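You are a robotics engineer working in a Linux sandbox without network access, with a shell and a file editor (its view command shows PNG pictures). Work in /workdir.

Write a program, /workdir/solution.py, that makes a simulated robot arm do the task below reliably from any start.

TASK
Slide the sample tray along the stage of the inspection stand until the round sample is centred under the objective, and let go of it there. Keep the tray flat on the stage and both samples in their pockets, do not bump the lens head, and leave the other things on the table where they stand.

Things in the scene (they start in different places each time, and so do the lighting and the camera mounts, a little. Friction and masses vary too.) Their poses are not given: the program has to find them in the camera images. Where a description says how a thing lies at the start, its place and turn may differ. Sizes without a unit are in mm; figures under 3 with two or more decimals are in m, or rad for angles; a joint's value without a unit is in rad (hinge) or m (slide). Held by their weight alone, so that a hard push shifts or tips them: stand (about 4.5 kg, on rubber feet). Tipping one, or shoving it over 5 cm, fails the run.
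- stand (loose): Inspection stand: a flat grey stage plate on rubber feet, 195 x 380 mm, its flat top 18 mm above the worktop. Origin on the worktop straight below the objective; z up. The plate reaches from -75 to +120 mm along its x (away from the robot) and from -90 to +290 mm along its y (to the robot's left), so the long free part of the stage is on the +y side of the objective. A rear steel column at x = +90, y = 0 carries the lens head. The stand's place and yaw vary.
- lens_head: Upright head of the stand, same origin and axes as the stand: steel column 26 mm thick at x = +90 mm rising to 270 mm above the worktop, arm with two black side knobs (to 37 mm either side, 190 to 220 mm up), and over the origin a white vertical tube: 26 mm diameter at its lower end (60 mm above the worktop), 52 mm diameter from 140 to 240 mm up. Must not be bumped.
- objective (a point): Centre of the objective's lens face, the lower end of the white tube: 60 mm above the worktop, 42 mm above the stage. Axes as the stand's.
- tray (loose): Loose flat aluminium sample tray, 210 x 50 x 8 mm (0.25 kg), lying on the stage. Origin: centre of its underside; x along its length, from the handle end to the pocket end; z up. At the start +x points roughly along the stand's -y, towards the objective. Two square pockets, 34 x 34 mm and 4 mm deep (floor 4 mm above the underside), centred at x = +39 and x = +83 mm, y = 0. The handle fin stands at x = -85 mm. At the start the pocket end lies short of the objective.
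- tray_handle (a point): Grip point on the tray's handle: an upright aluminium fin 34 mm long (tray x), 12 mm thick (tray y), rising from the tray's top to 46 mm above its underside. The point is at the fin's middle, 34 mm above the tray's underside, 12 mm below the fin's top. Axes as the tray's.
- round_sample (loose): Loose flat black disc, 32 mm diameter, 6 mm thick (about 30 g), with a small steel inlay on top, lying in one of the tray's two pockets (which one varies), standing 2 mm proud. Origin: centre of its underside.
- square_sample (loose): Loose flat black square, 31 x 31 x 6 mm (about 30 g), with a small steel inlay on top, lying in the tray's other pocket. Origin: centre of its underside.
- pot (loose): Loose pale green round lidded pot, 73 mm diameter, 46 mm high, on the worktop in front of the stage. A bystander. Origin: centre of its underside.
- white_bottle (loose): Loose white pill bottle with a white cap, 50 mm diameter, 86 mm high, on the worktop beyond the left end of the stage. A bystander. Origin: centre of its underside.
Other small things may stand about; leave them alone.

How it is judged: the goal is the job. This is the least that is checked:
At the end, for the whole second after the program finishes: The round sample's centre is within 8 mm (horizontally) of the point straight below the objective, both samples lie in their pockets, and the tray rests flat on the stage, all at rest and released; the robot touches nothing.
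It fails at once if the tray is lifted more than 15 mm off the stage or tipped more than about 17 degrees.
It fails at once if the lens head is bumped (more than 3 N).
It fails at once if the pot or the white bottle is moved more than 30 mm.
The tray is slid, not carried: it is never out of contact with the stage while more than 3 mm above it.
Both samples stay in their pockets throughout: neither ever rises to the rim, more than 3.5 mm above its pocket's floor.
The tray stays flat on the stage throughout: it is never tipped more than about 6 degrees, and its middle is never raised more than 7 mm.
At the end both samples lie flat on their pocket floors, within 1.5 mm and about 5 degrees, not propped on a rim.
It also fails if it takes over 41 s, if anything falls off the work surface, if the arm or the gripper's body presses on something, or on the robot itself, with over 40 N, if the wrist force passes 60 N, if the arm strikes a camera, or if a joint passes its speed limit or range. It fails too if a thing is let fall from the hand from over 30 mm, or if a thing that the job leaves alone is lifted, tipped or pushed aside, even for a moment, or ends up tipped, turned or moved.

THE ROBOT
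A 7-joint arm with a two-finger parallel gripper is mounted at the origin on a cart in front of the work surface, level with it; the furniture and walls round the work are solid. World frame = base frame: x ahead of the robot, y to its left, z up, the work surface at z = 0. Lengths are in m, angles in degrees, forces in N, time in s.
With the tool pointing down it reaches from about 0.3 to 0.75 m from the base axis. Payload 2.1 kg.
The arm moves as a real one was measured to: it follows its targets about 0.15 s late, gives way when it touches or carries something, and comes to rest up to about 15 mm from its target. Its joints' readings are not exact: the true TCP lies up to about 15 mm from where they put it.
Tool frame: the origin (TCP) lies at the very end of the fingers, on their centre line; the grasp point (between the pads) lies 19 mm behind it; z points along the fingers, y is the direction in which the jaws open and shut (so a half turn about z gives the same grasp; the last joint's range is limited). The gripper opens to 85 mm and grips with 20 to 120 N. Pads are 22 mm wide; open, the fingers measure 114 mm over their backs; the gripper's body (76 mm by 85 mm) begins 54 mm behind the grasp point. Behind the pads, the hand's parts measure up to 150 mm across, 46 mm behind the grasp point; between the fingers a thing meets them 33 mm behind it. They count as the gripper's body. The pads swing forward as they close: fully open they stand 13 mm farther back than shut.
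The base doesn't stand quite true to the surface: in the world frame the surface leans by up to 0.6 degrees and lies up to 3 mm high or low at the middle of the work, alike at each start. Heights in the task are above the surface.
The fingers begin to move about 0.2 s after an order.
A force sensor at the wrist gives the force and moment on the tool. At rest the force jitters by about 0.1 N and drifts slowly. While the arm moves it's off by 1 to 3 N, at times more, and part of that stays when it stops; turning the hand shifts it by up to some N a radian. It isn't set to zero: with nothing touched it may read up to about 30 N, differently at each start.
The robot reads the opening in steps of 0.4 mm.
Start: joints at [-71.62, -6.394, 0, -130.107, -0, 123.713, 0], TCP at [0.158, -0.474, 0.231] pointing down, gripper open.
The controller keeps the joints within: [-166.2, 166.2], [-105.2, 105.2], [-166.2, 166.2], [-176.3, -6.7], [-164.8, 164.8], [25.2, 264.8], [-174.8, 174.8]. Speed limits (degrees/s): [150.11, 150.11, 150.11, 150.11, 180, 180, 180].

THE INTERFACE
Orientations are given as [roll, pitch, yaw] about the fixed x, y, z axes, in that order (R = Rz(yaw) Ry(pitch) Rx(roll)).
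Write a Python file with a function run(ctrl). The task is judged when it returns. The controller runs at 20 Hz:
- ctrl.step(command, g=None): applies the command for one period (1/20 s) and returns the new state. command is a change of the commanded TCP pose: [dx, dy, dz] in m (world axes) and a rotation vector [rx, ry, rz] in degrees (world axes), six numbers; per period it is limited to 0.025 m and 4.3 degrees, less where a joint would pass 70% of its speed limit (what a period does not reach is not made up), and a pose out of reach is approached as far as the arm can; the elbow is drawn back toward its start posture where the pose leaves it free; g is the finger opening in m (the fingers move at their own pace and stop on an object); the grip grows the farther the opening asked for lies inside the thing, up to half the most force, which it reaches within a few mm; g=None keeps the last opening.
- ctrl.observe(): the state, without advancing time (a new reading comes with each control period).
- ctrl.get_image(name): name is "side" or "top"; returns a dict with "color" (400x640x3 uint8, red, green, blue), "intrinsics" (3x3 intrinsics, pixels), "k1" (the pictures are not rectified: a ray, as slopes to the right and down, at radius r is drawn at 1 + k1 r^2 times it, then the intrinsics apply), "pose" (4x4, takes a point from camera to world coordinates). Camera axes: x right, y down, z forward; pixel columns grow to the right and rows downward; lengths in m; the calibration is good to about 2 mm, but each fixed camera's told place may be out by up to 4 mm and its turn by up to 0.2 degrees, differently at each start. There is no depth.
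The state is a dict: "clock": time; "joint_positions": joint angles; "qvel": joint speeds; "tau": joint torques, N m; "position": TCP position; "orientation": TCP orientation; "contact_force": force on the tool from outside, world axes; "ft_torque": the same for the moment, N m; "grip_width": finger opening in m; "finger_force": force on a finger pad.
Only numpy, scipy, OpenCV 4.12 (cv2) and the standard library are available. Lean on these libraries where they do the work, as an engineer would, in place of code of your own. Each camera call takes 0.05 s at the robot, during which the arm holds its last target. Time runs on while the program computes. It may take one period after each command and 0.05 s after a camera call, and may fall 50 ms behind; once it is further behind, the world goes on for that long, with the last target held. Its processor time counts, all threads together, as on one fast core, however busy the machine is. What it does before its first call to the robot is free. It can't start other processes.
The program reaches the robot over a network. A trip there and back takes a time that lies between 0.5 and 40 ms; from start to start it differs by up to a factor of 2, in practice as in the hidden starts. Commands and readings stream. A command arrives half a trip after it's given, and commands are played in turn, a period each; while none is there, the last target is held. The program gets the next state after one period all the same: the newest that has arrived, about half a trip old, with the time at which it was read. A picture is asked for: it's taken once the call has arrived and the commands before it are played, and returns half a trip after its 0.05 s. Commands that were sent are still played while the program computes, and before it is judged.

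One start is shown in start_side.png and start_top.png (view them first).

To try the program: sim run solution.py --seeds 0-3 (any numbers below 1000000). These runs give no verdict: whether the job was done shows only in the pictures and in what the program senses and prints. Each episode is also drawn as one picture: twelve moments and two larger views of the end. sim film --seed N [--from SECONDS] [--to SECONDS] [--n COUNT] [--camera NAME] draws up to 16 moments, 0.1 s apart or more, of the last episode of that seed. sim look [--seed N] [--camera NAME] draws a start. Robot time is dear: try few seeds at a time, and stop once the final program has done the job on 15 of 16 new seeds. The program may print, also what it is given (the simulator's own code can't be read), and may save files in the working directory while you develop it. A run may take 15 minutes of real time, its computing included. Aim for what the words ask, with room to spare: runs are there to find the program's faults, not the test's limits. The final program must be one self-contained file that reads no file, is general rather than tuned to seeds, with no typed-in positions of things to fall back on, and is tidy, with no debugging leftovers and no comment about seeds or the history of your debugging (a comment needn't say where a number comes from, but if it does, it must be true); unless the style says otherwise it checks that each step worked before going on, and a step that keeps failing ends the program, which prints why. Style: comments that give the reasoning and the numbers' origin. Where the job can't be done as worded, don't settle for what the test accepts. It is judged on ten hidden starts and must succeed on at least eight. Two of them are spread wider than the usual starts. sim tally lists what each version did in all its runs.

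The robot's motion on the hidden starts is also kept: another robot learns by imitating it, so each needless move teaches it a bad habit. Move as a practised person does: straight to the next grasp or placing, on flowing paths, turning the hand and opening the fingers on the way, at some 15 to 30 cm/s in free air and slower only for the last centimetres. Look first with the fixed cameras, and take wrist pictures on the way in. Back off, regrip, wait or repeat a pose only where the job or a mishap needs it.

View /workdir/start_side.png

View /workdir/start_top.png

```bash
cd /workdir; ls -la; sim --help; sim run --help; sim look --help; sim film --help; nproc; python3 -c "import cv2,scipy,numpy;print(cv2.__version__,scipy.__version__,numpy.__version__)"
```

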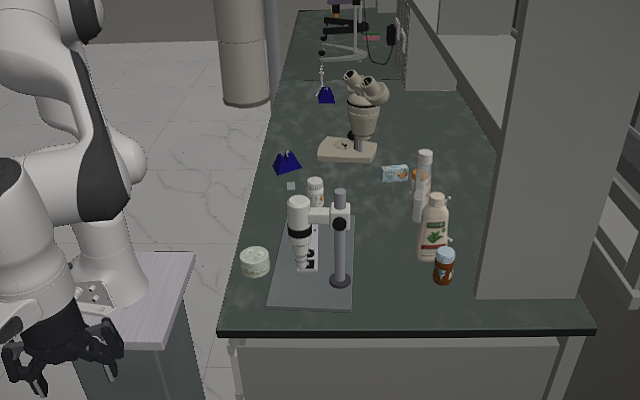

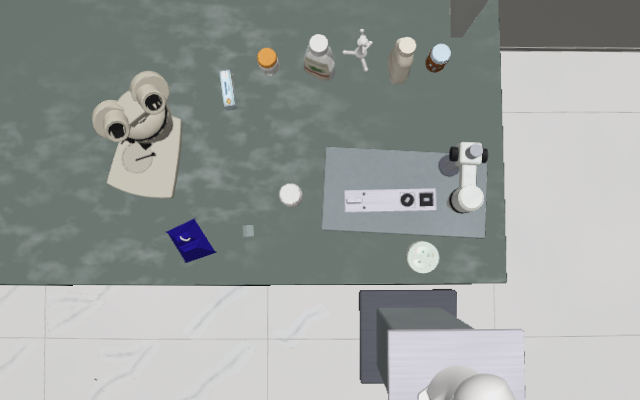

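```text
total 520
drwxr-xr-x  3 agent agent   4096 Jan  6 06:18 .
drwxr-xr-x 23 root  root    4096 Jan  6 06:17 ..
drwxr-xr-x  2 agent agent   4096 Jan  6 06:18 pics
-rw-r--r--  1 agent agent 299793 Jan  1  1970 start_side.png
-rw-r--r--  1 agent agent 213228 Jan  1  1970 start_top.png
usage: sim [-h] {run,look,film,tally} ...

positional arguments:
  {run,look,film,tally}

options:
  -h, --help            show this help message and exit
usage: sim run [-h] [--seeds SEEDS] [--film] program

positional arguments:
  program

options:
  -h, --help     show this help message and exit
  --seeds SEEDS
  --film
usage: sim look [-h] [--seed SEED] [--camera CAMERA]

options:
  -h, --help       show this help message and exit
  --seed SEED
  --camera CAMERA
usage: sim film [-h] [--seed SEED] [--from START] [--to STOP] [--n N]
                [--camera CAMERA]

options:
  -h, --help       show this help message and exit
  --seed SEED
  --from START
  --to STOP
  --n N
  --camera CAMERA
4
4.12.0 1.16.1 2.3.5
```

```bash
cd /workdir; ls pics; sim look --seed 1; sim look --seed 2 --camera top; ls pics; mkdir -p data; cat > probe.py <<'E'
import numpy as np, pickle, time, os
def run(ctrl):
    s=ctrl.observe()
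    d={'s':s}
    for n in ('top','side'):
        d[n]=[ctrl.get_image(n) for _ in range(2)]
        print(n,{k:v for k,v in d[n][0].items() if k!='color'})
    print(s)
    i=len(os.listdir('/workdir/data'))
    pickle.dump(d,open('/workdir/data/p%d_%d.pkl'%(i,os.getpid()),'wb'))
E
sim run probe.py --seeds 0-0; ls data pics; sim tally
```

```text
picture: /workdir/pics/look_1.png
picture: /workdir/pics/look_2.png
look_1.png
look_2.png
seed 0: ran (1.51 s)
  peaks (forces smoothed over 0.04 s; joint_speed as a share of its limit): {'wrist_N': 0.07, 'joint_speed': 0.0}
  printed:
    top {'intrinsics': array([[593.27088166,   0.        , 320.20414459],
           [  0.        , 593.27088166, 194.72153427],
           [  0.        ,   0.        ,   1.        ]]), 'k1': -0.06436709432856758, 'pose': array([[ 0.00410759, -0.9984786 ,  0.05498736,  0.4023942 ],
           [-0.99995921, -0.00365893,  0.00825748,  0.30439381],
           [-0.00804372, -0.05501903, -0.99845291,  1.37840153],
           [ 0.        ,  0.        ,  0.        ,  1.        ]])}
    side {'intrinsics': array([[517.58282805,   0.        , 319.55056942],
           [  0.        , 517.58282805, 197.89618556],
           [  0.        ,   0.        ,   1.        ]]), 'k1': -0.06538163416391769, 'pose': array([[ 0.99960982, -0.00552903, -0.02737962,  0.49560721],
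           [ 0.02035413, -0.52710308,  0.84955757, -0.9197667 ],
           [-0.01912911, -0.84978337, -0.52678487,  0.81866108],
           [ 0.        ,  0.        ,  0.        ,  1.        ]])}
    {'clock': 0.0, 'joint_positions': array([-7.16199624e+01, -6.25196466e+00,  4.36252060e-04, -1.30085356e+02,
           -1.48022026e-06,  1.23719662e+02,  4.33964347e-04]), 'qvel': array([-0.04923216, -0.00976304, -0.04635206, -0.01217697,  0.01354162,
            0.06939364, -0.00767584]), 'tau': array([ -0.07154719, -27.09596251,  -0.17002731,  23.15608235,
             0.66514415,   2.44848876,  -0.08237321]), 'position': array([ 0.15764623, -0.47444218,  0.23025685]), 'orientation': array([ 1.79999950e+02,  1.13729042e-01, -7.16199620e+01]), 'contact_force': array([  6.90481295,  13.27092421, -22.22878926]), 'ft_torque': array([ 0.41824952, -0.01586517,  0.11902474]), 'finger_force': 0.0, 'grip_width': 0.085555}
1 run
data:
p0_905.pkl

pics:
look_1.png
look_2.png
version 1, probe.py: 1 runs, on seeds 0; peak wrist force 0 N, highest fall 0 mm, largest shift of a thing to be left alone 0 mm
The program as it stands hasn't run.
```

View /workdir/pics/look_1.png

View /workdir/pics/look_2.png

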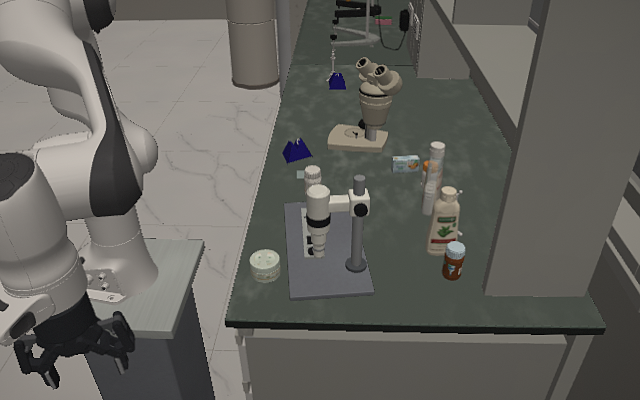

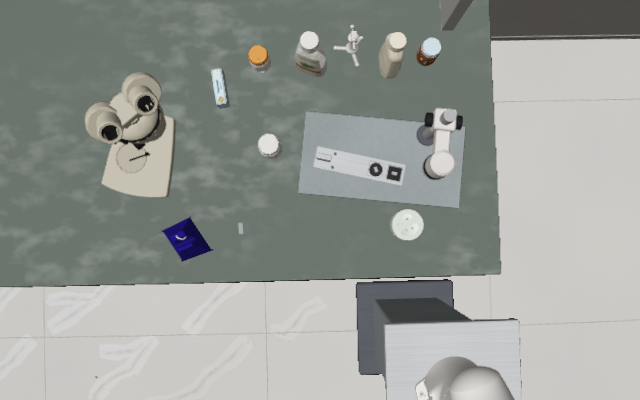

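```bash
cd /workdir; cat > probe.py <<'E'
import numpy as np, pickle, time, os
def run(ctrl):
    s=ctrl.observe()
    d={'s':s}
    for n in ('top','side'):
        d[n]=[ctrl.get_image(n) for _ in range(2)]
    tag='%d'%int(d['top'][0]['color'].astype(int).sum()%100000)
    print(tag, d['top'][0]['pose'][:3,3],d['side'][0]['pose'][:3,3])
    pickle.dump(d,open('/workdir/data/p%s.pkl'%tag,'wb'))
E
sim run probe.py --seeds 1-7; for i in $(seq 10 39); do sim look --seed $i --camera top >/dev/null; done; ls data pics
```

```text
seed 1: ran (1.51 s)
  peaks (forces smoothed over 0.04 s; joint_speed as a share of its limit): {'wrist_N': 0.07, 'joint_speed': 0.0}
  printed:
    22741 [0.40464067 0.29297681 1.37539264] [ 0.5131595  -0.9147895   0.84165285]
seed 2: ran (1.51 s)
  peaks (forces smoothed over 0.04 s; joint_speed as a share of its limit): {'wrist_N': 0.07, 'joint_speed': 0.0}
  printed:
    28964 [0.38918916 0.28615124 1.40197967] [ 0.51767932 -0.92102297  0.83632055]
seed 3: ran (1.52 s)
  peaks (forces smoothed over 0.04 s; joint_speed as a share of its limit): {'wrist_N': 0.07, 'joint_speed': 0.0}
  printed:
    42221 [0.40466695 0.28564582 1.39729602] [ 0.49528158 -0.92433737  0.83266066]
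seed 4: ran (1.51 s)
  peaks (forces smoothed over 0.04 s; joint_speed as a share of its limit): {'wrist_N': 0.07, 'joint_speed': 0.0}
  printed:
    68665 [0.40611195 0.29249025 1.37278681] [ 0.50321842 -0.91282997  0.84274883]
seed 5: ran (1.51 s)
  peaks (forces smoothed over 0.04 s; joint_speed as a share of its limit): {'wrist_N': 0.07, 'joint_speed': 0.0}
  printed:
    56030 [0.37890642 0.29212002 1.40362689] [ 0.52620226 -0.92380229  0.82531568]
seed 6: ran (1.51 s)
  peaks (forces smoothed over 0.04 s; joint_speed as a share of its limit): {'wrist_N': 0.07, 'joint_speed': 0.0}
  printed:
    33581 [0.38767525 0.27373437 1.39922296] [ 0.49908937 -0.92770172  0.84240426]
seed 7: ran (1.51 s)
  peaks (forces smoothed over 0.04 s; joint_speed as a share of its limit): {'wrist_N': 0.07, 'joint_speed': 0.0}
  printed:
    26989 [0.40586078 0.30430894 1.37058082] [ 0.49747466 -0.94009057  0.81079265]
7 run
data:
p0_905.pkl
p22741.pkl
p26989.pkl
p28964.pkl
p33581.pkl
p42221.pkl
p56030.pkl
p68665.pkl

pics:
look_1.png
look_10.png
look_11.png
look_12.png
look_13.png
look_14.png
look_15.png
look_16.png
look_17.png
look_18.png
look_19.png
look_2.png
look_20.png
look_21.png
look_22.png
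look_23.png
look_24.png
look_25.png
look_26.png
look_27.png
look_28.png
look_29.png
look_3.png
look_30.png
look_31.png
look_32.png
look_4.png
look_5.png
look_6.png
look_7.png
look_8.png
look_9.png
```

```bash
cd /workdir; cat > mont.py <<'E'
import cv2,numpy as np,pickle,glob
ims=[cv2.imread('pics/look_%d.png'%i)[60:300,240:540] for i in range(3,33)]
cv2.imwrite('m1.png',np.vstack([np.hstack(ims[i*6:i*6+6]) for i in range(5)]))
fs=sorted(glob.glob('data/p*.pkl'))
D=[pickle.load(open(f,'rb')) for f in fs]
t=[cv2.resize(d['top'][0]['color'][90:270,280:520,::-1],None,fx=4,fy=4,interpolation=cv2.INTER_CUBIC) for d in D]
cv2.imwrite('m2.png',np.vstack([np.hstack(t[0:2]),np.hstack(t[2:4])]))
t=[cv2.resize(d['side'][0]['color'][150:330,240:400,::-1],None,fx=3,fy=3,interpolation=cv2.INTER_CUBIC) for d in D]
cv2.imwrite('m3.png',np.vstack([np.hstack(t[0:4]),np.hstack(t[4:8])]))
d=D[0]; print(np.std(d['top'][0]['color'].astype(float)-d['top'][1]['color']))
E
python3 mont.py
```

View /workdir/m1.png

View /workdir/m2.png

View /workdir/m3.png

```text
0.5696101399444242
```

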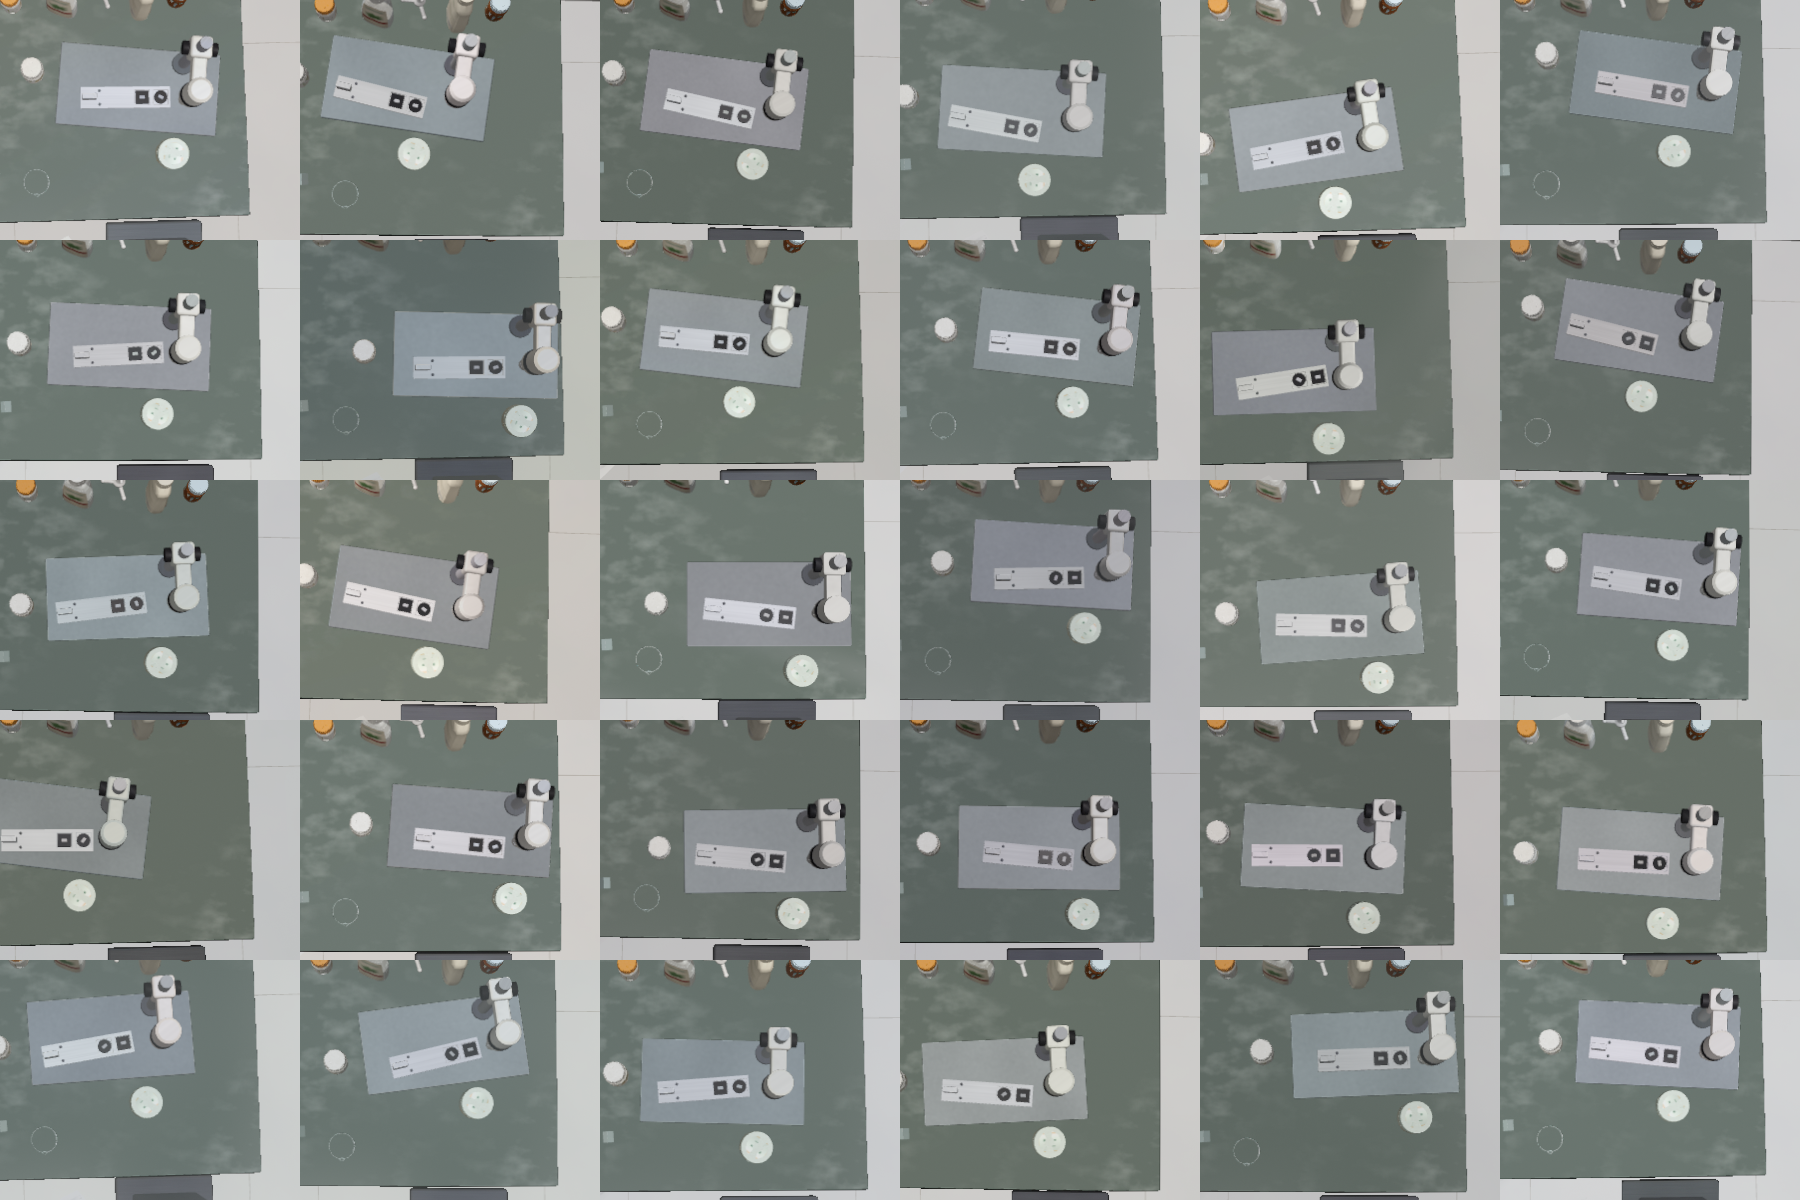

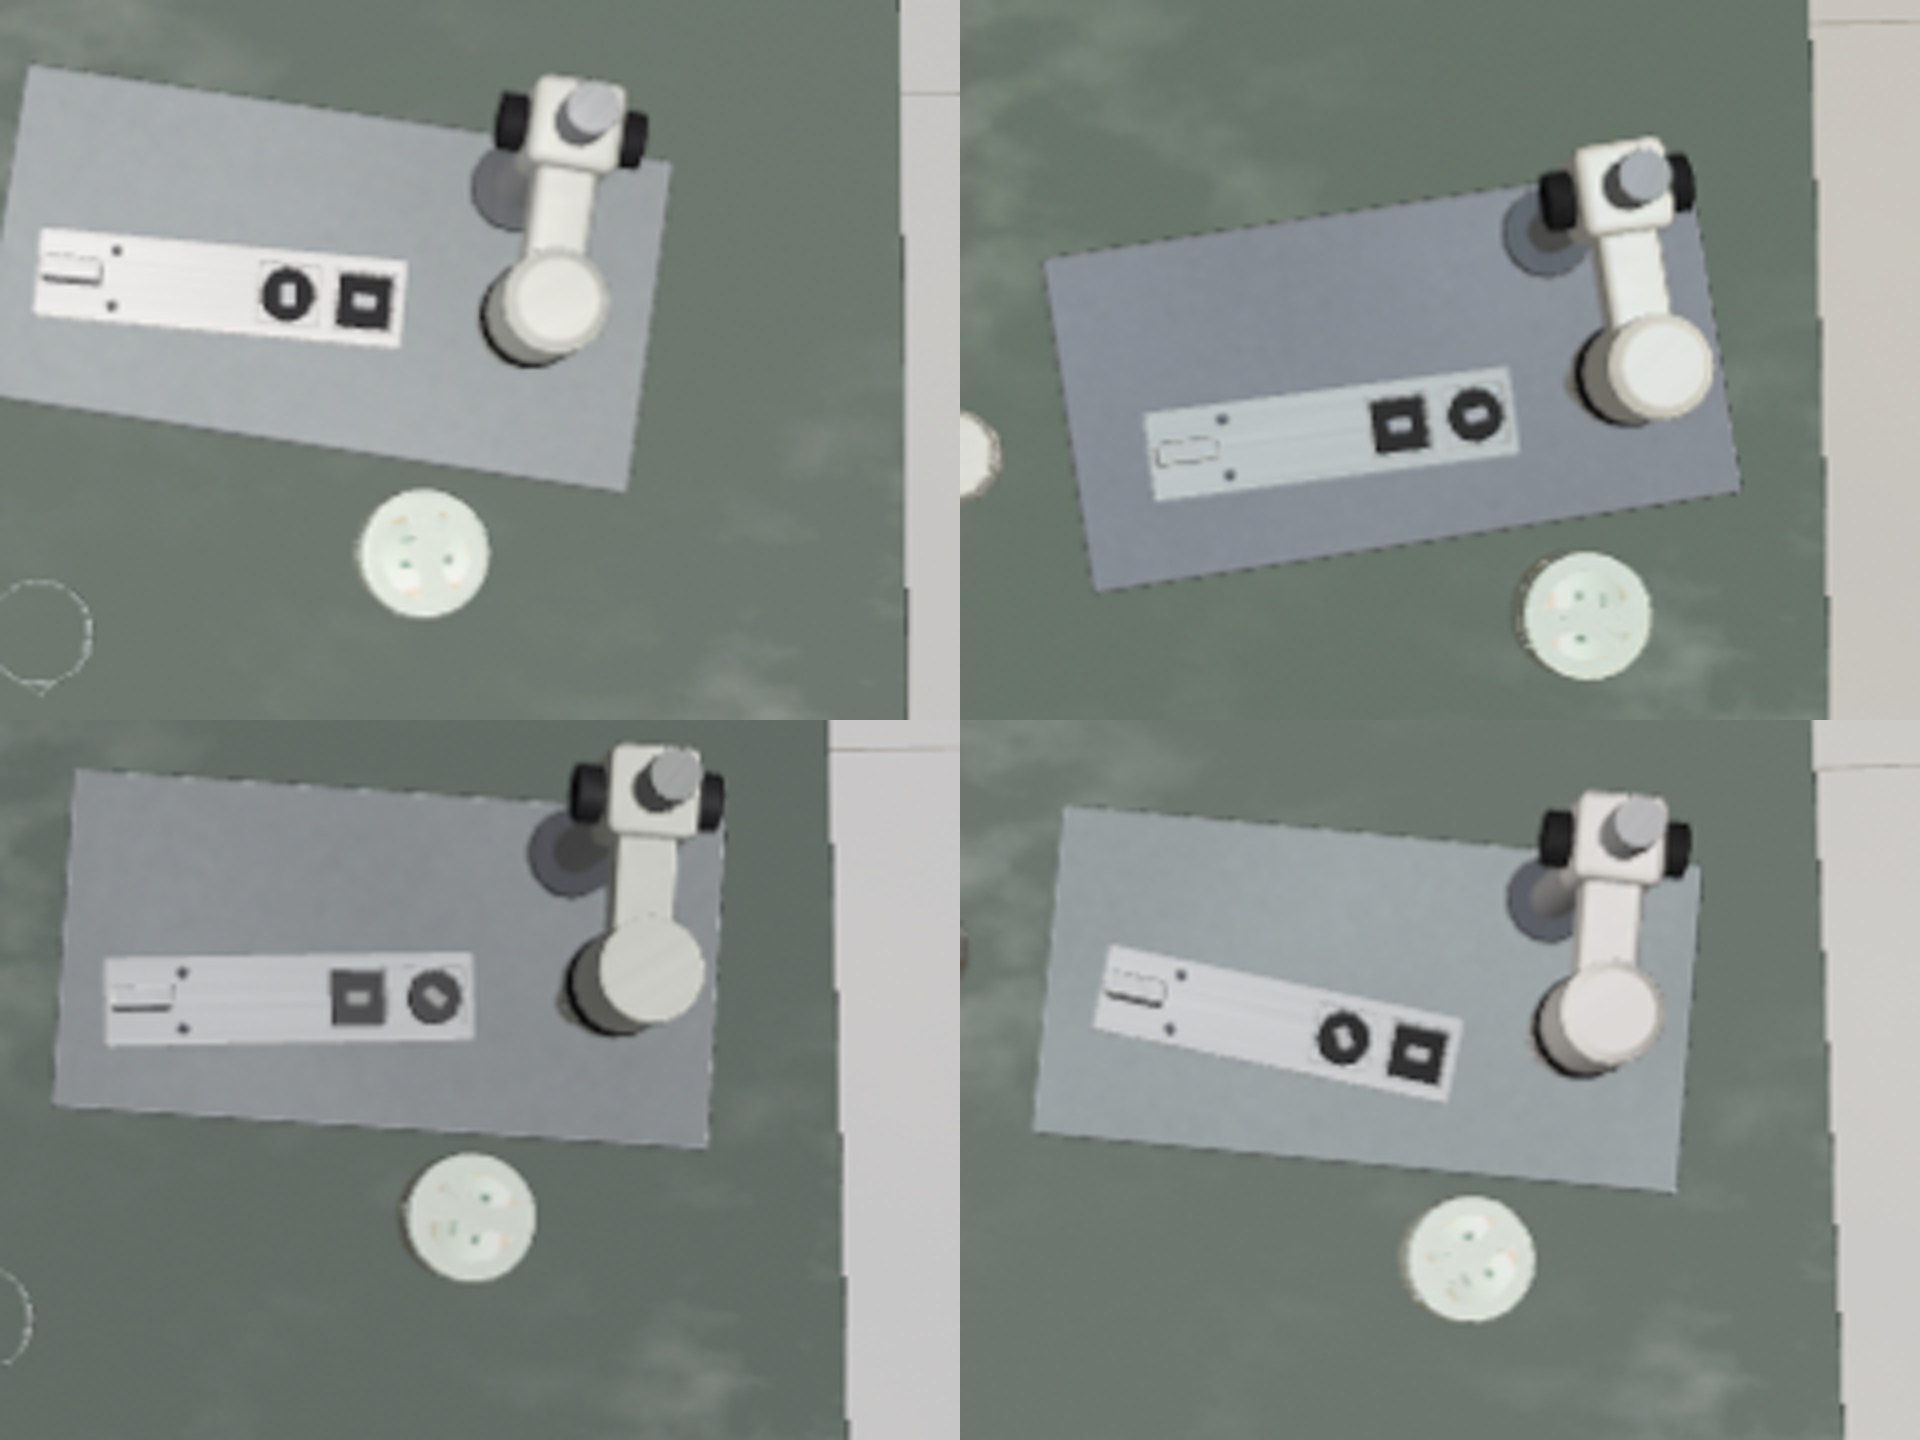

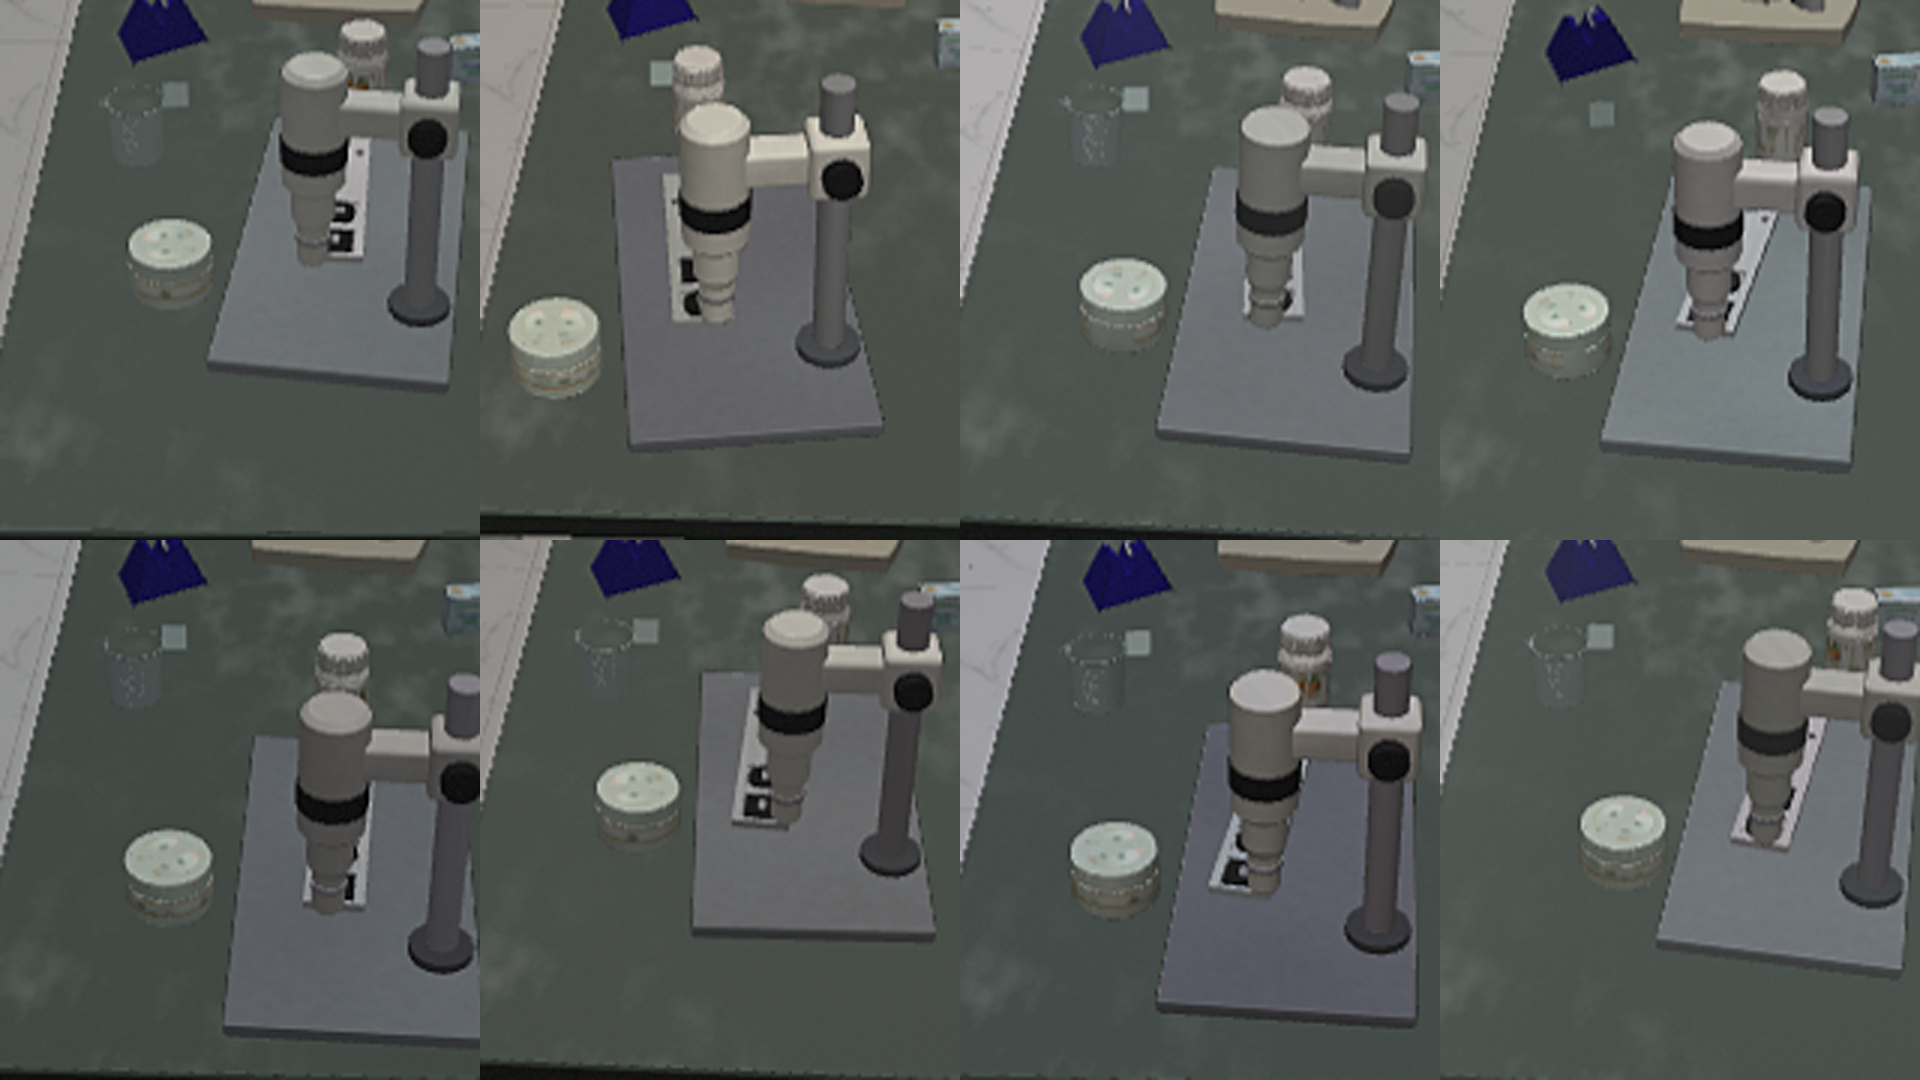

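```bash
cd /workdir; cat > vis.py <<'E'
import cv2
import numpy as np
from scipy.ndimage import gaussian_filter1d
from scipy.optimize import least_squares

cv2.setNumThreads(1)

STAGE_Z = 0.018
STAGE_X = (-0.075, 0.120)
STAGE_Y = (-0.090, 0.290)
TRAY_HALF = (0.105, 0.025)
TRAY_Z = STAGE_Z + 0.008
SAMPLE_Z = STAGE_Z + 0.010
POCKETS = (0.039, 0.083)
HANDLE_X = -0.085


class Failure(Exception):
    pass


def rot2(a):
    return np.array([[np.cos(a), -np.sin(a)], [np.sin(a), np.cos(a)]])


def place(pose, local):
    """Plan coordinates in the frame pose = (x, y, yaw) -> world."""
    return np.asarray(local) @ rot2(pose[2]).T + pose[:2]


class Picture:
    def __init__(self, shot):
        self.color = shot["color"].astype(np.float32)
        self.K, self.k1 = np.asarray(shot["intrinsics"]), shot["k1"]
        self.R, self.eye = np.asarray(shot["pose"])[:3, :3], np.asarray(shot["pose"])[:3, 3]

    def project(self, xy, z):
        p = np.concatenate([xy, np.broadcast_to(z, xy.shape[:-1])[..., None]], -1)
        c = (p - self.eye) @ self.R
        s = c[..., :2] / c[..., 2:]
        s = s * (1 + self.k1 * (s * s).sum(-1, keepdims=True))
        return s @ self.K[:2, :2].T + self.K[:2, 2]

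    def sample(self, xy, z):
        uv = self.project(xy, z).astype(np.float32)
        return cv2.remap(self.color, uv, None, cv2.INTER_CUBIC, borderMode=cv2.BORDER_REPLICATE)


def grid(xs, ys):
    return np.stack(np.meshgrid(xs, ys, indexing="ij"), -1)


def tray_shade(p):
    """Rough look of the tray from above: light bar, two dark samples, mid-grey stage."""
    x, y = p[..., 0], p[..., 1]
    shade = np.where((abs(x) < TRAY_HALF[0]) & (abs(y) < TRAY_HALF[1]), 1.0, 0.6)
    for pocket in POCKETS:
        r = np.hypot(x - pocket, y)
        shade[(r < 0.016) & (r > 0.005)] = 0.0
    return shade.astype(np.float32)


def search_tray(pic):
    cell = 0.003
    xs, ys = np.arange(0.20, 0.90, cell), np.arange(-0.35, 0.65, cell)
    plan = pic.sample(grid(xs, ys), TRAY_Z).mean(-1)
    hx, hy = np.arange(-25, 26) * cell, np.arange(-40, 41) * cell
    best = (-1, None)
    for yaw in np.radians(np.arange(-130, -49, 4)):
        local = grid(hx, hy) @ rot2(yaw)
        shade = tray_shade(local)
        near = (abs(local[..., 0]) < TRAY_HALF[0] + 0.008) & (abs(local[..., 1]) < TRAY_HALF[1] + 0.008)
        score = cv2.matchTemplate(plan, shade, cv2.TM_CCOEFF_NORMED, mask=near.astype(np.float32))
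        score = np.nan_to_num(score, posinf=0, neginf=0)
        _, top, _, (j, i) = cv2.minMaxLoc(score)
        if top > best[0]:
            best = (top, np.array([xs[i] - hx[0], ys[j] - hy[0], yaw]))
    return best


def search_stage(pic, tray):
    cell = 0.003
    nx, ny = round(np.ptp(STAGE_X) / cell), round(np.ptp(STAGE_Y) / cell)
    xs, ys = np.arange(-0.20, 0.22, cell), np.arange(-0.33, 0.33, cell)
    best = (-1, None)
    for yaw in tray[2] + np.pi / 2 + np.radians(np.arange(-24, 25, 1.5)):
        frame = np.array([*tray[:2], yaw])
        rgb = pic.sample(place(frame, grid(xs, ys)), STAGE_Z)
        blue = cv2.GaussianBlur(rgb[..., 2], (0, 0), 1.0)
        gx, gy = (np.clip(g, -5, 5) for g in np.gradient(blue))
        gx = cv2.blur(gx, (ny, 1), anchor=(0, 0))
        gy = cv2.blur(gy, (1, nx), anchor=(0, 0))
        score = gx[:-nx, :-ny] - gx[nx:, :-ny] + gy[:-nx, :-ny] - gy[:-nx, ny:]
        _, top, _, (j, i) = cv2.minMaxLoc(score)
        if top > best[0]:
            best = (top, np.array([*place(frame, (xs[i] - STAGE_X[0], ys[j] - STAGE_Y[0])), yaw]))
    return best


def box_outline(xr, yr, z, step=0.004, inset=0.004):
    """Rows (x, y, nx, ny, z); the normal points out of the box."""
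    rows = []
    for side, sign in ((0, -1), (1, 1)):
        rows += [(xr[side], y, sign, 0, z) for y in np.arange(yr[0] + inset, yr[1] - inset + 1e-6, step)]
        rows += [(x, yr[side], 0, sign, z) for x in np.arange(xr[0] + inset, xr[1] - inset + 1e-6, step)]
    return np.array(rows)


def disc_outline(x, r, z, n=24):
    a = np.linspace(0, 2 * np.pi, n, endpoint=False)
    return np.c_[x + r * np.cos(a), r * np.sin(a), np.cos(a), np.sin(a), np.full(n, z)]


def fit_outline(pic, outline, pose, reaches=(0.008, 0.004, 0.003), prior=(0.05, 0.05, 0.5), dbg=None):
    """outline normals point from light to dark"""
    start = pose = np.array(pose, float)
    for reach in reaches:
        t = np.arange(-reach - 0.002, reach + 0.00201, 0.0005)
        at, normal = place(pose, outline[:, :2]), outline[:, 2:4] @ rot2(pose[2]).T
        profile = pic.sample(at[:, None] + t[:, None] * normal[:, None], outline[:, 4:5])[..., 2]
        fall = -gaussian_filter1d(profile, 2.0, axis=1, order=1, mode="nearest")[:, 3:-3]
        t = t[3:-3]
        k = fall[:, 1:-1].argmax(1) + 1
        a, b, c = (fall[np.arange(len(k)), k + d] for d in (-1, 0, 1))
        ok = (b > 0.6) & (b >= a) & (b >= c)
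        offset = t[k] + 0.0005 * 0.5 * (a - c) / np.minimum(a - 2 * b + c, -1e-6)
        edge = at + offset[:, None] * normal

        def miss(q):
            return ((place(q, outline[ok, :2]) - edge[ok]) * normal[ok]).sum(1) / 0.0007

        pose = least_squares(lambda q: np.r_[miss(q), (q - start) / prior], pose, loss="cauchy", x_scale=(1, 1, 10)).x
    good = np.zeros(len(outline), bool)
    good[ok] = abs(miss(pose)) < 2
    if dbg is not None:
        dbg.append((edge, outline[:, 4], ok, good, offset))
    return pose, good


STAGE_OUTLINE = box_outline(STAGE_X, STAGE_Y, STAGE_Z)
TRAY_OUTLINE = box_outline((-TRAY_HALF[0], TRAY_HALF[0]), (-TRAY_HALF[1], TRAY_HALF[1]), TRAY_Z, 0.003)


def corner_shades(pic, tray):
    corners = np.array([(sx * a, sy * b) for sx in (-1, 1) for sy in (-1, 1) for a,b in ((0.013,0.013),(0.0145,0.0115),(0.0115,0.0145))])
    return [pic.sample(place(tray, corners + (x, 0))[None], SAMPLE_Z).mean() for x in POCKETS]
E
cat > t1.py <<'E'
from vis import *
import pickle,glob,time
np.set_printoptions(precision=4,suppress=True)
fs=sorted(glob.glob('data/p*.pkl'))
tiles=[];st=[]
def draw(pic,dbg,box,s):
    x0,y0,x1,y1=box
    im=cv2.resize(pic.color[y0:y1,x0:x1,::-1].astype(np.uint8),None,fx=s,fy=s,interpolation=cv2.INTER_CUBIC)
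    for e,z,ok,good,_ in dbg:
        uv=(pic.project(e,z)-(x0,y0)+.5)*s-.5
        for p,o,g in zip(uv,ok,good):
            if o: cv2.circle(im,tuple(np.round(p).astype(int)),1,(0,255,0) if g else (0,0,255),-1)
    return im
for f in fs:
    d=pickle.load(open(f,'rb'))
    t0=time.process_time()
    pic=Picture(d['top'][0]);dbg=[]
    sc,tr0=search_tray(pic);t1=time.process_time()
    tr,g=fit_outline(pic,TRAY_OUTLINE,tr0,dbg=dbg)
    ss,s0=search_stage(pic,tr);t2=time.process_time()
    s,g2=fit_outline(pic,STAGE_OUTLINE,s0,dbg=dbg)
    sp=Picture(d['side'][0]);dbg2=[]
    s2,g3=fit_outline(sp,STAGE_OUTLINE,s,reaches=(0.02,0.008,0.004),dbg=dbg2)
    print(f,'%.2f %.1f'%(sc,ss),tr,s,s2-s,'%.2f %.2f %.2f'%(g.mean(),g2.mean(),g3.mean()),np.round(corner_shades(pic,tr)),'%.2f %.2f %.2f'%(t1-t0,t2-t1,time.process_time()-t2))
    for dd,o in ((dbg[0],TRAY_OUTLINE),(dbg[1],STAGE_OUTLINE),(dbg2[0],STAGE_OUTLINE)):
        print('    ',[round(1000*float(np.median(dd[4][dd[2]&(o[:,2]==a)&(o[:,3]==b)])),2) for a,b in((-1,0),(1,0),(0,-1),(0,1))],end='')
    print()
    tiles.append(draw(pic,dbg,(260,90,500,260),2)); st.append(draw(sp,dbg2,(260,170,420,330),3))
cv2.imwrite('m2.png',np.vstack([np.hstack(tiles[:4]),np.hstack(tiles[4:8]),np.hstack(st[:4]),np.hstack(st[4:8])]))
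E
python3 t1.py
```

View /workdir/m2.png

```text
data/p0_905.pkl 0.85 19.4 [ 0.5533  0.2828 -1.6591] [ 0.5243  0.1251 -0.1476] [-0.0057 -0.0026 -0.0003] 0.99 0.55 0.55 [227.  94.] 0.47 0.36 0.13
     [0.36, 0.27, 0.01, -0.06]     [-0.33, -1.87, -2.63, -0.29]     [-1.84, -0.69, 0.02, 3.56]
data/p22741.pkl 0.85 16.5 [ 0.4359  0.1765 -1.4604] [0.4618 0.0358 0.135 ] [ 0.005  -0.0114 -0.0035] 1.00 0.50 0.57 [ 76. 188.] 0.45 0.28 0.10
     [0.02, -0.04, 0.1, 0.08]     [-0.21, -2.88, nan, -0.05]     [-0.19, -2.61, 0.11, 1.67]
data/p26989.pkl 0.88 18.7 [ 0.5301  0.2043 -1.5677] [ 0.5228  0.0457 -0.0779] [-0.003  -0.0022 -0.0086] 1.00 0.70 0.62 [ 98. 185.] 0.44 0.27 0.11
     [0.13, 0.07, -0.02, -0.01]     [-0.58, -0.92, -2.36, -0.53]     [-0.99, -0.65, 0.04, 2.42]
data/p28964.pkl 0.83 19.4 [ 0.526   0.2102 -1.8111] [ 0.5067  0.0614 -0.1225] [-0.0023 -0.0027  0.0069] 0.99 0.57 0.54 [199.  80.] 0.43 0.27 0.12
     [0.19, 0.15, -0.18, -0.2]     [-0.53, -1.76, -0.3, -2.67]     [-0.88, -1.85, -0.03, 0.99]
data/p33581.pkl 0.85 18.9 [ 0.5543  0.1459 -1.6517] [ 0.5398 -0.0033 -0.032 ] [ 0.0029 -0.0002 -0.0117] 1.00 0.62 0.61 [183.  95.] 0.45 0.27 0.09
     [0.02, -0.08, -0.16, -0.19]     [-0.61, -1.16, -2.47, -0.49]     [-0.47, -1.08, 0.05, 2.9]
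data/p42221.pkl 0.84 19.0 [ 0.517   0.2424 -1.6333] [0.5315 0.1002 0.0265] [ 0.0017 -0.0041 -0.0053] 0.98 0.50 0.56 [204. 106.] 0.44 0.27 0.08
     [0.38, 0.19, -0.15, -0.13]     [-0.24, -2.42, -2.85, -0.25]     [-0.23, -2.79, -0.01, 0.13]
data/p56030.pkl 0.82 18.6 [ 0.5193  0.1661 -1.7562] [ 0.5211  0.0282 -0.0645] [-0.0016 -0.0068 -0.0009] 1.00 0.59 0.58 [189. 107.] 0.44 0.27 0.09
     [-0.02, -0.01, -0.06, -0.15]     [-0.8, -1.17, -0.51, -2.67]     [-0.92, -1.0, 0.06, 3.89]
data/p68665.pkl 0.85 19.1 [ 0.5671  0.2365 -1.7852] [ 0.5483  0.1007 -0.126 ] [0.0036 0.0003 0.0013] 1.00 0.60 0.44 [ 94. 196.] 0.43 0.28 0.20
     [-0.22, -0.18, -0.26, -0.23]     [-0.61, -1.22, -0.46, -2.81]     [-1.21, -1.16, nan, 0.08]
numpy/_core/fromnumeric.py:3860: RuntimeWarning: Mean of empty slice.
  return _methods._mean(a, axis=axis, dtype=dtype,
numpy/_core/_methods.py:144: RuntimeWarning: invalid value encountered in scalar divide
  ret = ret.dtype.type(ret / rcount)
```

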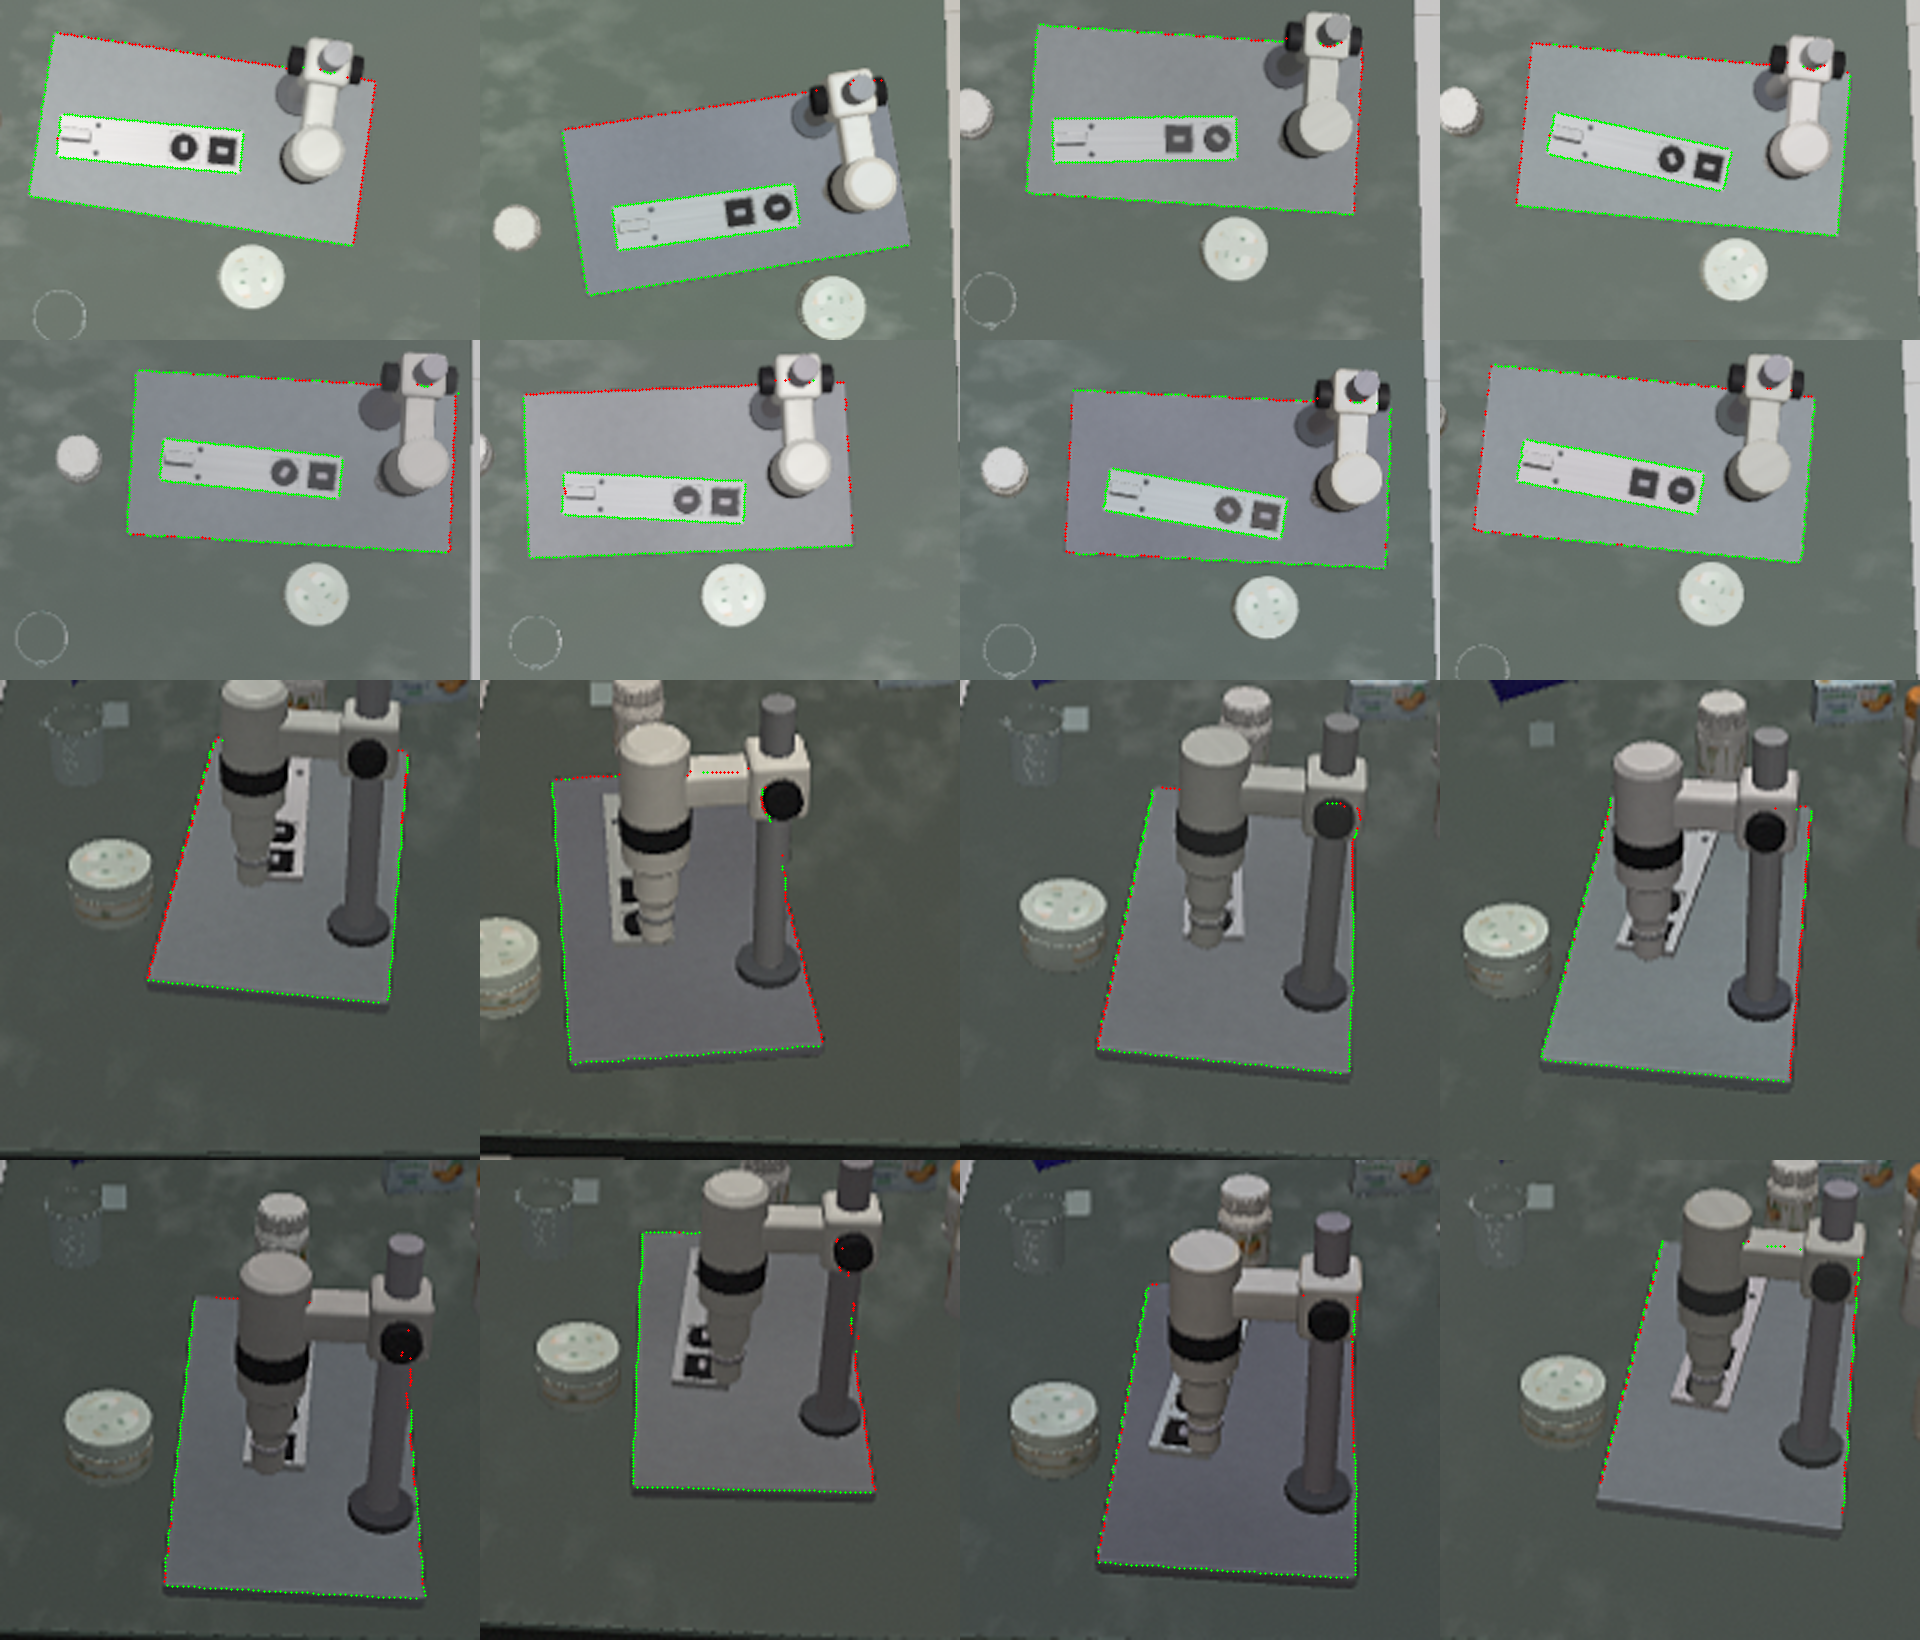

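```bash
cd /workdir; sed -i 's/^STAGE_OUTLINE = .*/STAGE_OUTLINE = box_outline(np.add(STAGE_X,(0.0013,-0.0013)), np.add(STAGE_Y,(0.0013,-0.0013)), STAGE_Z)/' vis.py
cat vis.py > exp1.py; cat >> exp1.py <<'E'
import pickle
from scipy.spatial.transform import Rotation as Rot
from scipy.interpolate import BSpline
def down(yaw): return Rot.from_euler('xyz',[np.pi,0,yaw])
def mj(u): u=np.clip(u,0,1); return u**3*(10-15*u+6*u*u)
def run(ctrl):
    L=[];P={}
    s=ctrl.observe()
    def snap(tag):
        P[tag]=dict(top=ctrl.get_image('top'),side=ctrl.get_image('side'),s=ctrl.observe())
    snap('start')
    pic=Picture(P['start']['top'])
    _,tr=search_tray(pic);tr,_=fit_outline(pic,TRAY_OUTLINE,tr)
    _,st=search_stage(pic,tr);st,_=fit_outline(pic,STAGE_OUTLINE,st)
    pocket=POCKETS[int(np.argmax(corner_shades(pic,tr)))]
    h=place(tr,(HANDLE_X,0)); print(tr,st,pocket,h)
    A=dict(p=s['position'].copy(),R=Rot.from_euler('xyz',s['orientation'],degrees=True),trim=np.zeros(3),rt=np.zeros(3),H=[],s=s)
    def tick(p,R,g=None,ki=(0,0,0),kr=0,tag=''):
        s=A['s'];A['H'].append((p.copy(),R))
        po,Ro=A['H'][max(0,len(A['H'])-5)]
        A['trim']+=np.array(ki)*0.05*(po-s['position'])
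        A['rt']+=kr*0.05*(Ro*Rot.from_euler('xyz',s['orientation'],degrees=True).inv()).as_rotvec()
        pc=p+A['trim'];Rc=Rot.from_rotvec(A['rt'])*R
        A['s']=s=ctrl.step(np.r_[pc-A['p'],(Rc*A['R'].inv()).as_rotvec(degrees=True)],g)
        A['p'],A['R']=pc,Rc
        L.append(dict(s,ref=p.copy(),refR=R.as_rotvec(),cmd=pc,cmdR=Rc.as_rotvec(),tag=tag))
        return s
    try:
        p0=s['position'];y0=np.radians(s['orientation'][2])
        hov=np.r_[h,0.14]
        C=np.array([p0,[*(p0[:2]*.45+h*.55),0.34],[*(p0[:2]*.1+h*.9),0.34],[*h,0.28],hov])
        sp=BSpline([0,0,0,0,.5,1,1,1,1],C,3); pts=sp(np.linspace(0,1,200)); d=np.r_[0,np.cumsum(np.linalg.norm(np.diff(pts,axis=0),axis=1))]
        for i in range(1,101):
            u=mj(i/100); tick(np.array([np.interp(u*d[-1],d,pts[:,k]) for k in range(3)]),down(y0+(tr[2]-y0)*u),0.07,tag='go')
        R=down(tr[2])
        for i in range(15): tick(hov,R,tag='rest')
        for i in range(25): tick(hov,R,ki=(3,3,3),kr=3,tag='trim')
        snap('hover')
        G=np.r_[h,STAGE_Z+0.024]
        for i in range(1,36): tick(hov+(G-hov)*mj(i/30),R,ki=(3,3,3),kr=3,tag='down')
        snap('open')
        f0=np.mean([l['contact_force'] for l in L[-4:]],0)
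        for i in range(25): tick(G,R,0.006,tag='close')
        snap('shut')
        goal=np.r_[st[:2]-rot2(tr[2])@(pocket-HANDLE_X,0),G[2]]
        dz=0
        for i in range(1,81):
            fz=A['s']['contact_force'][2]-f0[2]
            A['trim'][2]+=np.clip((fz-5)*0.00008,-.0005,.001)
            tick(G+(goal-G)*mj(i/60),R,ki=(2,2,0),tag='slide')
        snap('end')
        for i in range(20): tick(goal,R,0.05,tag='open')
        snap('rel')
        for i in range(1,31): tick(goal+np.array([0,0.03,0.1])*mj(i/25),R,tag='up')
        snap('up')
    finally:
        pickle.dump((L,P,tr,st,pocket),open('/workdir/data/e%d.pkl'%(st[0]*1e4),'wb'))
E
sim run exp1.py --seeds 0-1; ls data pics | grep -v look
```

```text
seed 0: ran (18.73 s, 0.21 s of it while the program computed)
  peaks (forces smoothed over 0.04 s; joint_speed as a share of its limit): {'wrist_N': 6.44, 'joint_speed': 0.48}
  printed:
    [ 0.55334608  0.28282475 -1.65907736] [ 0.5235482   0.12640965 -0.14860031] 0.039 [0.56084023 0.36749373]
seed 1: ran (18.73 s, 0.21 s of it while the program computed)
  peaks (forces smoothed over 0.04 s; joint_speed as a share of its limit): {'wrist_N': 5.28, 'joint_speed': 0.28}
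  printed:
    [ 0.43587863  0.17650022 -1.46038933] [0.4601897  0.03713724 0.1346216 ] 0.083 [0.42651309 0.26098268]
seed 0 drawn, picture: /workdir/pics/film_10_0.png
seed 1 drawn, picture: /workdir/pics/film_10_1.png
2 run
data:
e4601.pkl
e5235.pkl
p0_905.pkl
p22741.pkl
p26989.pkl
p28964.pkl
p33581.pkl
p42221.pkl
p56030.pkl
p68665.pkl

pics:
film_10_0.png
film_10_1.png
```

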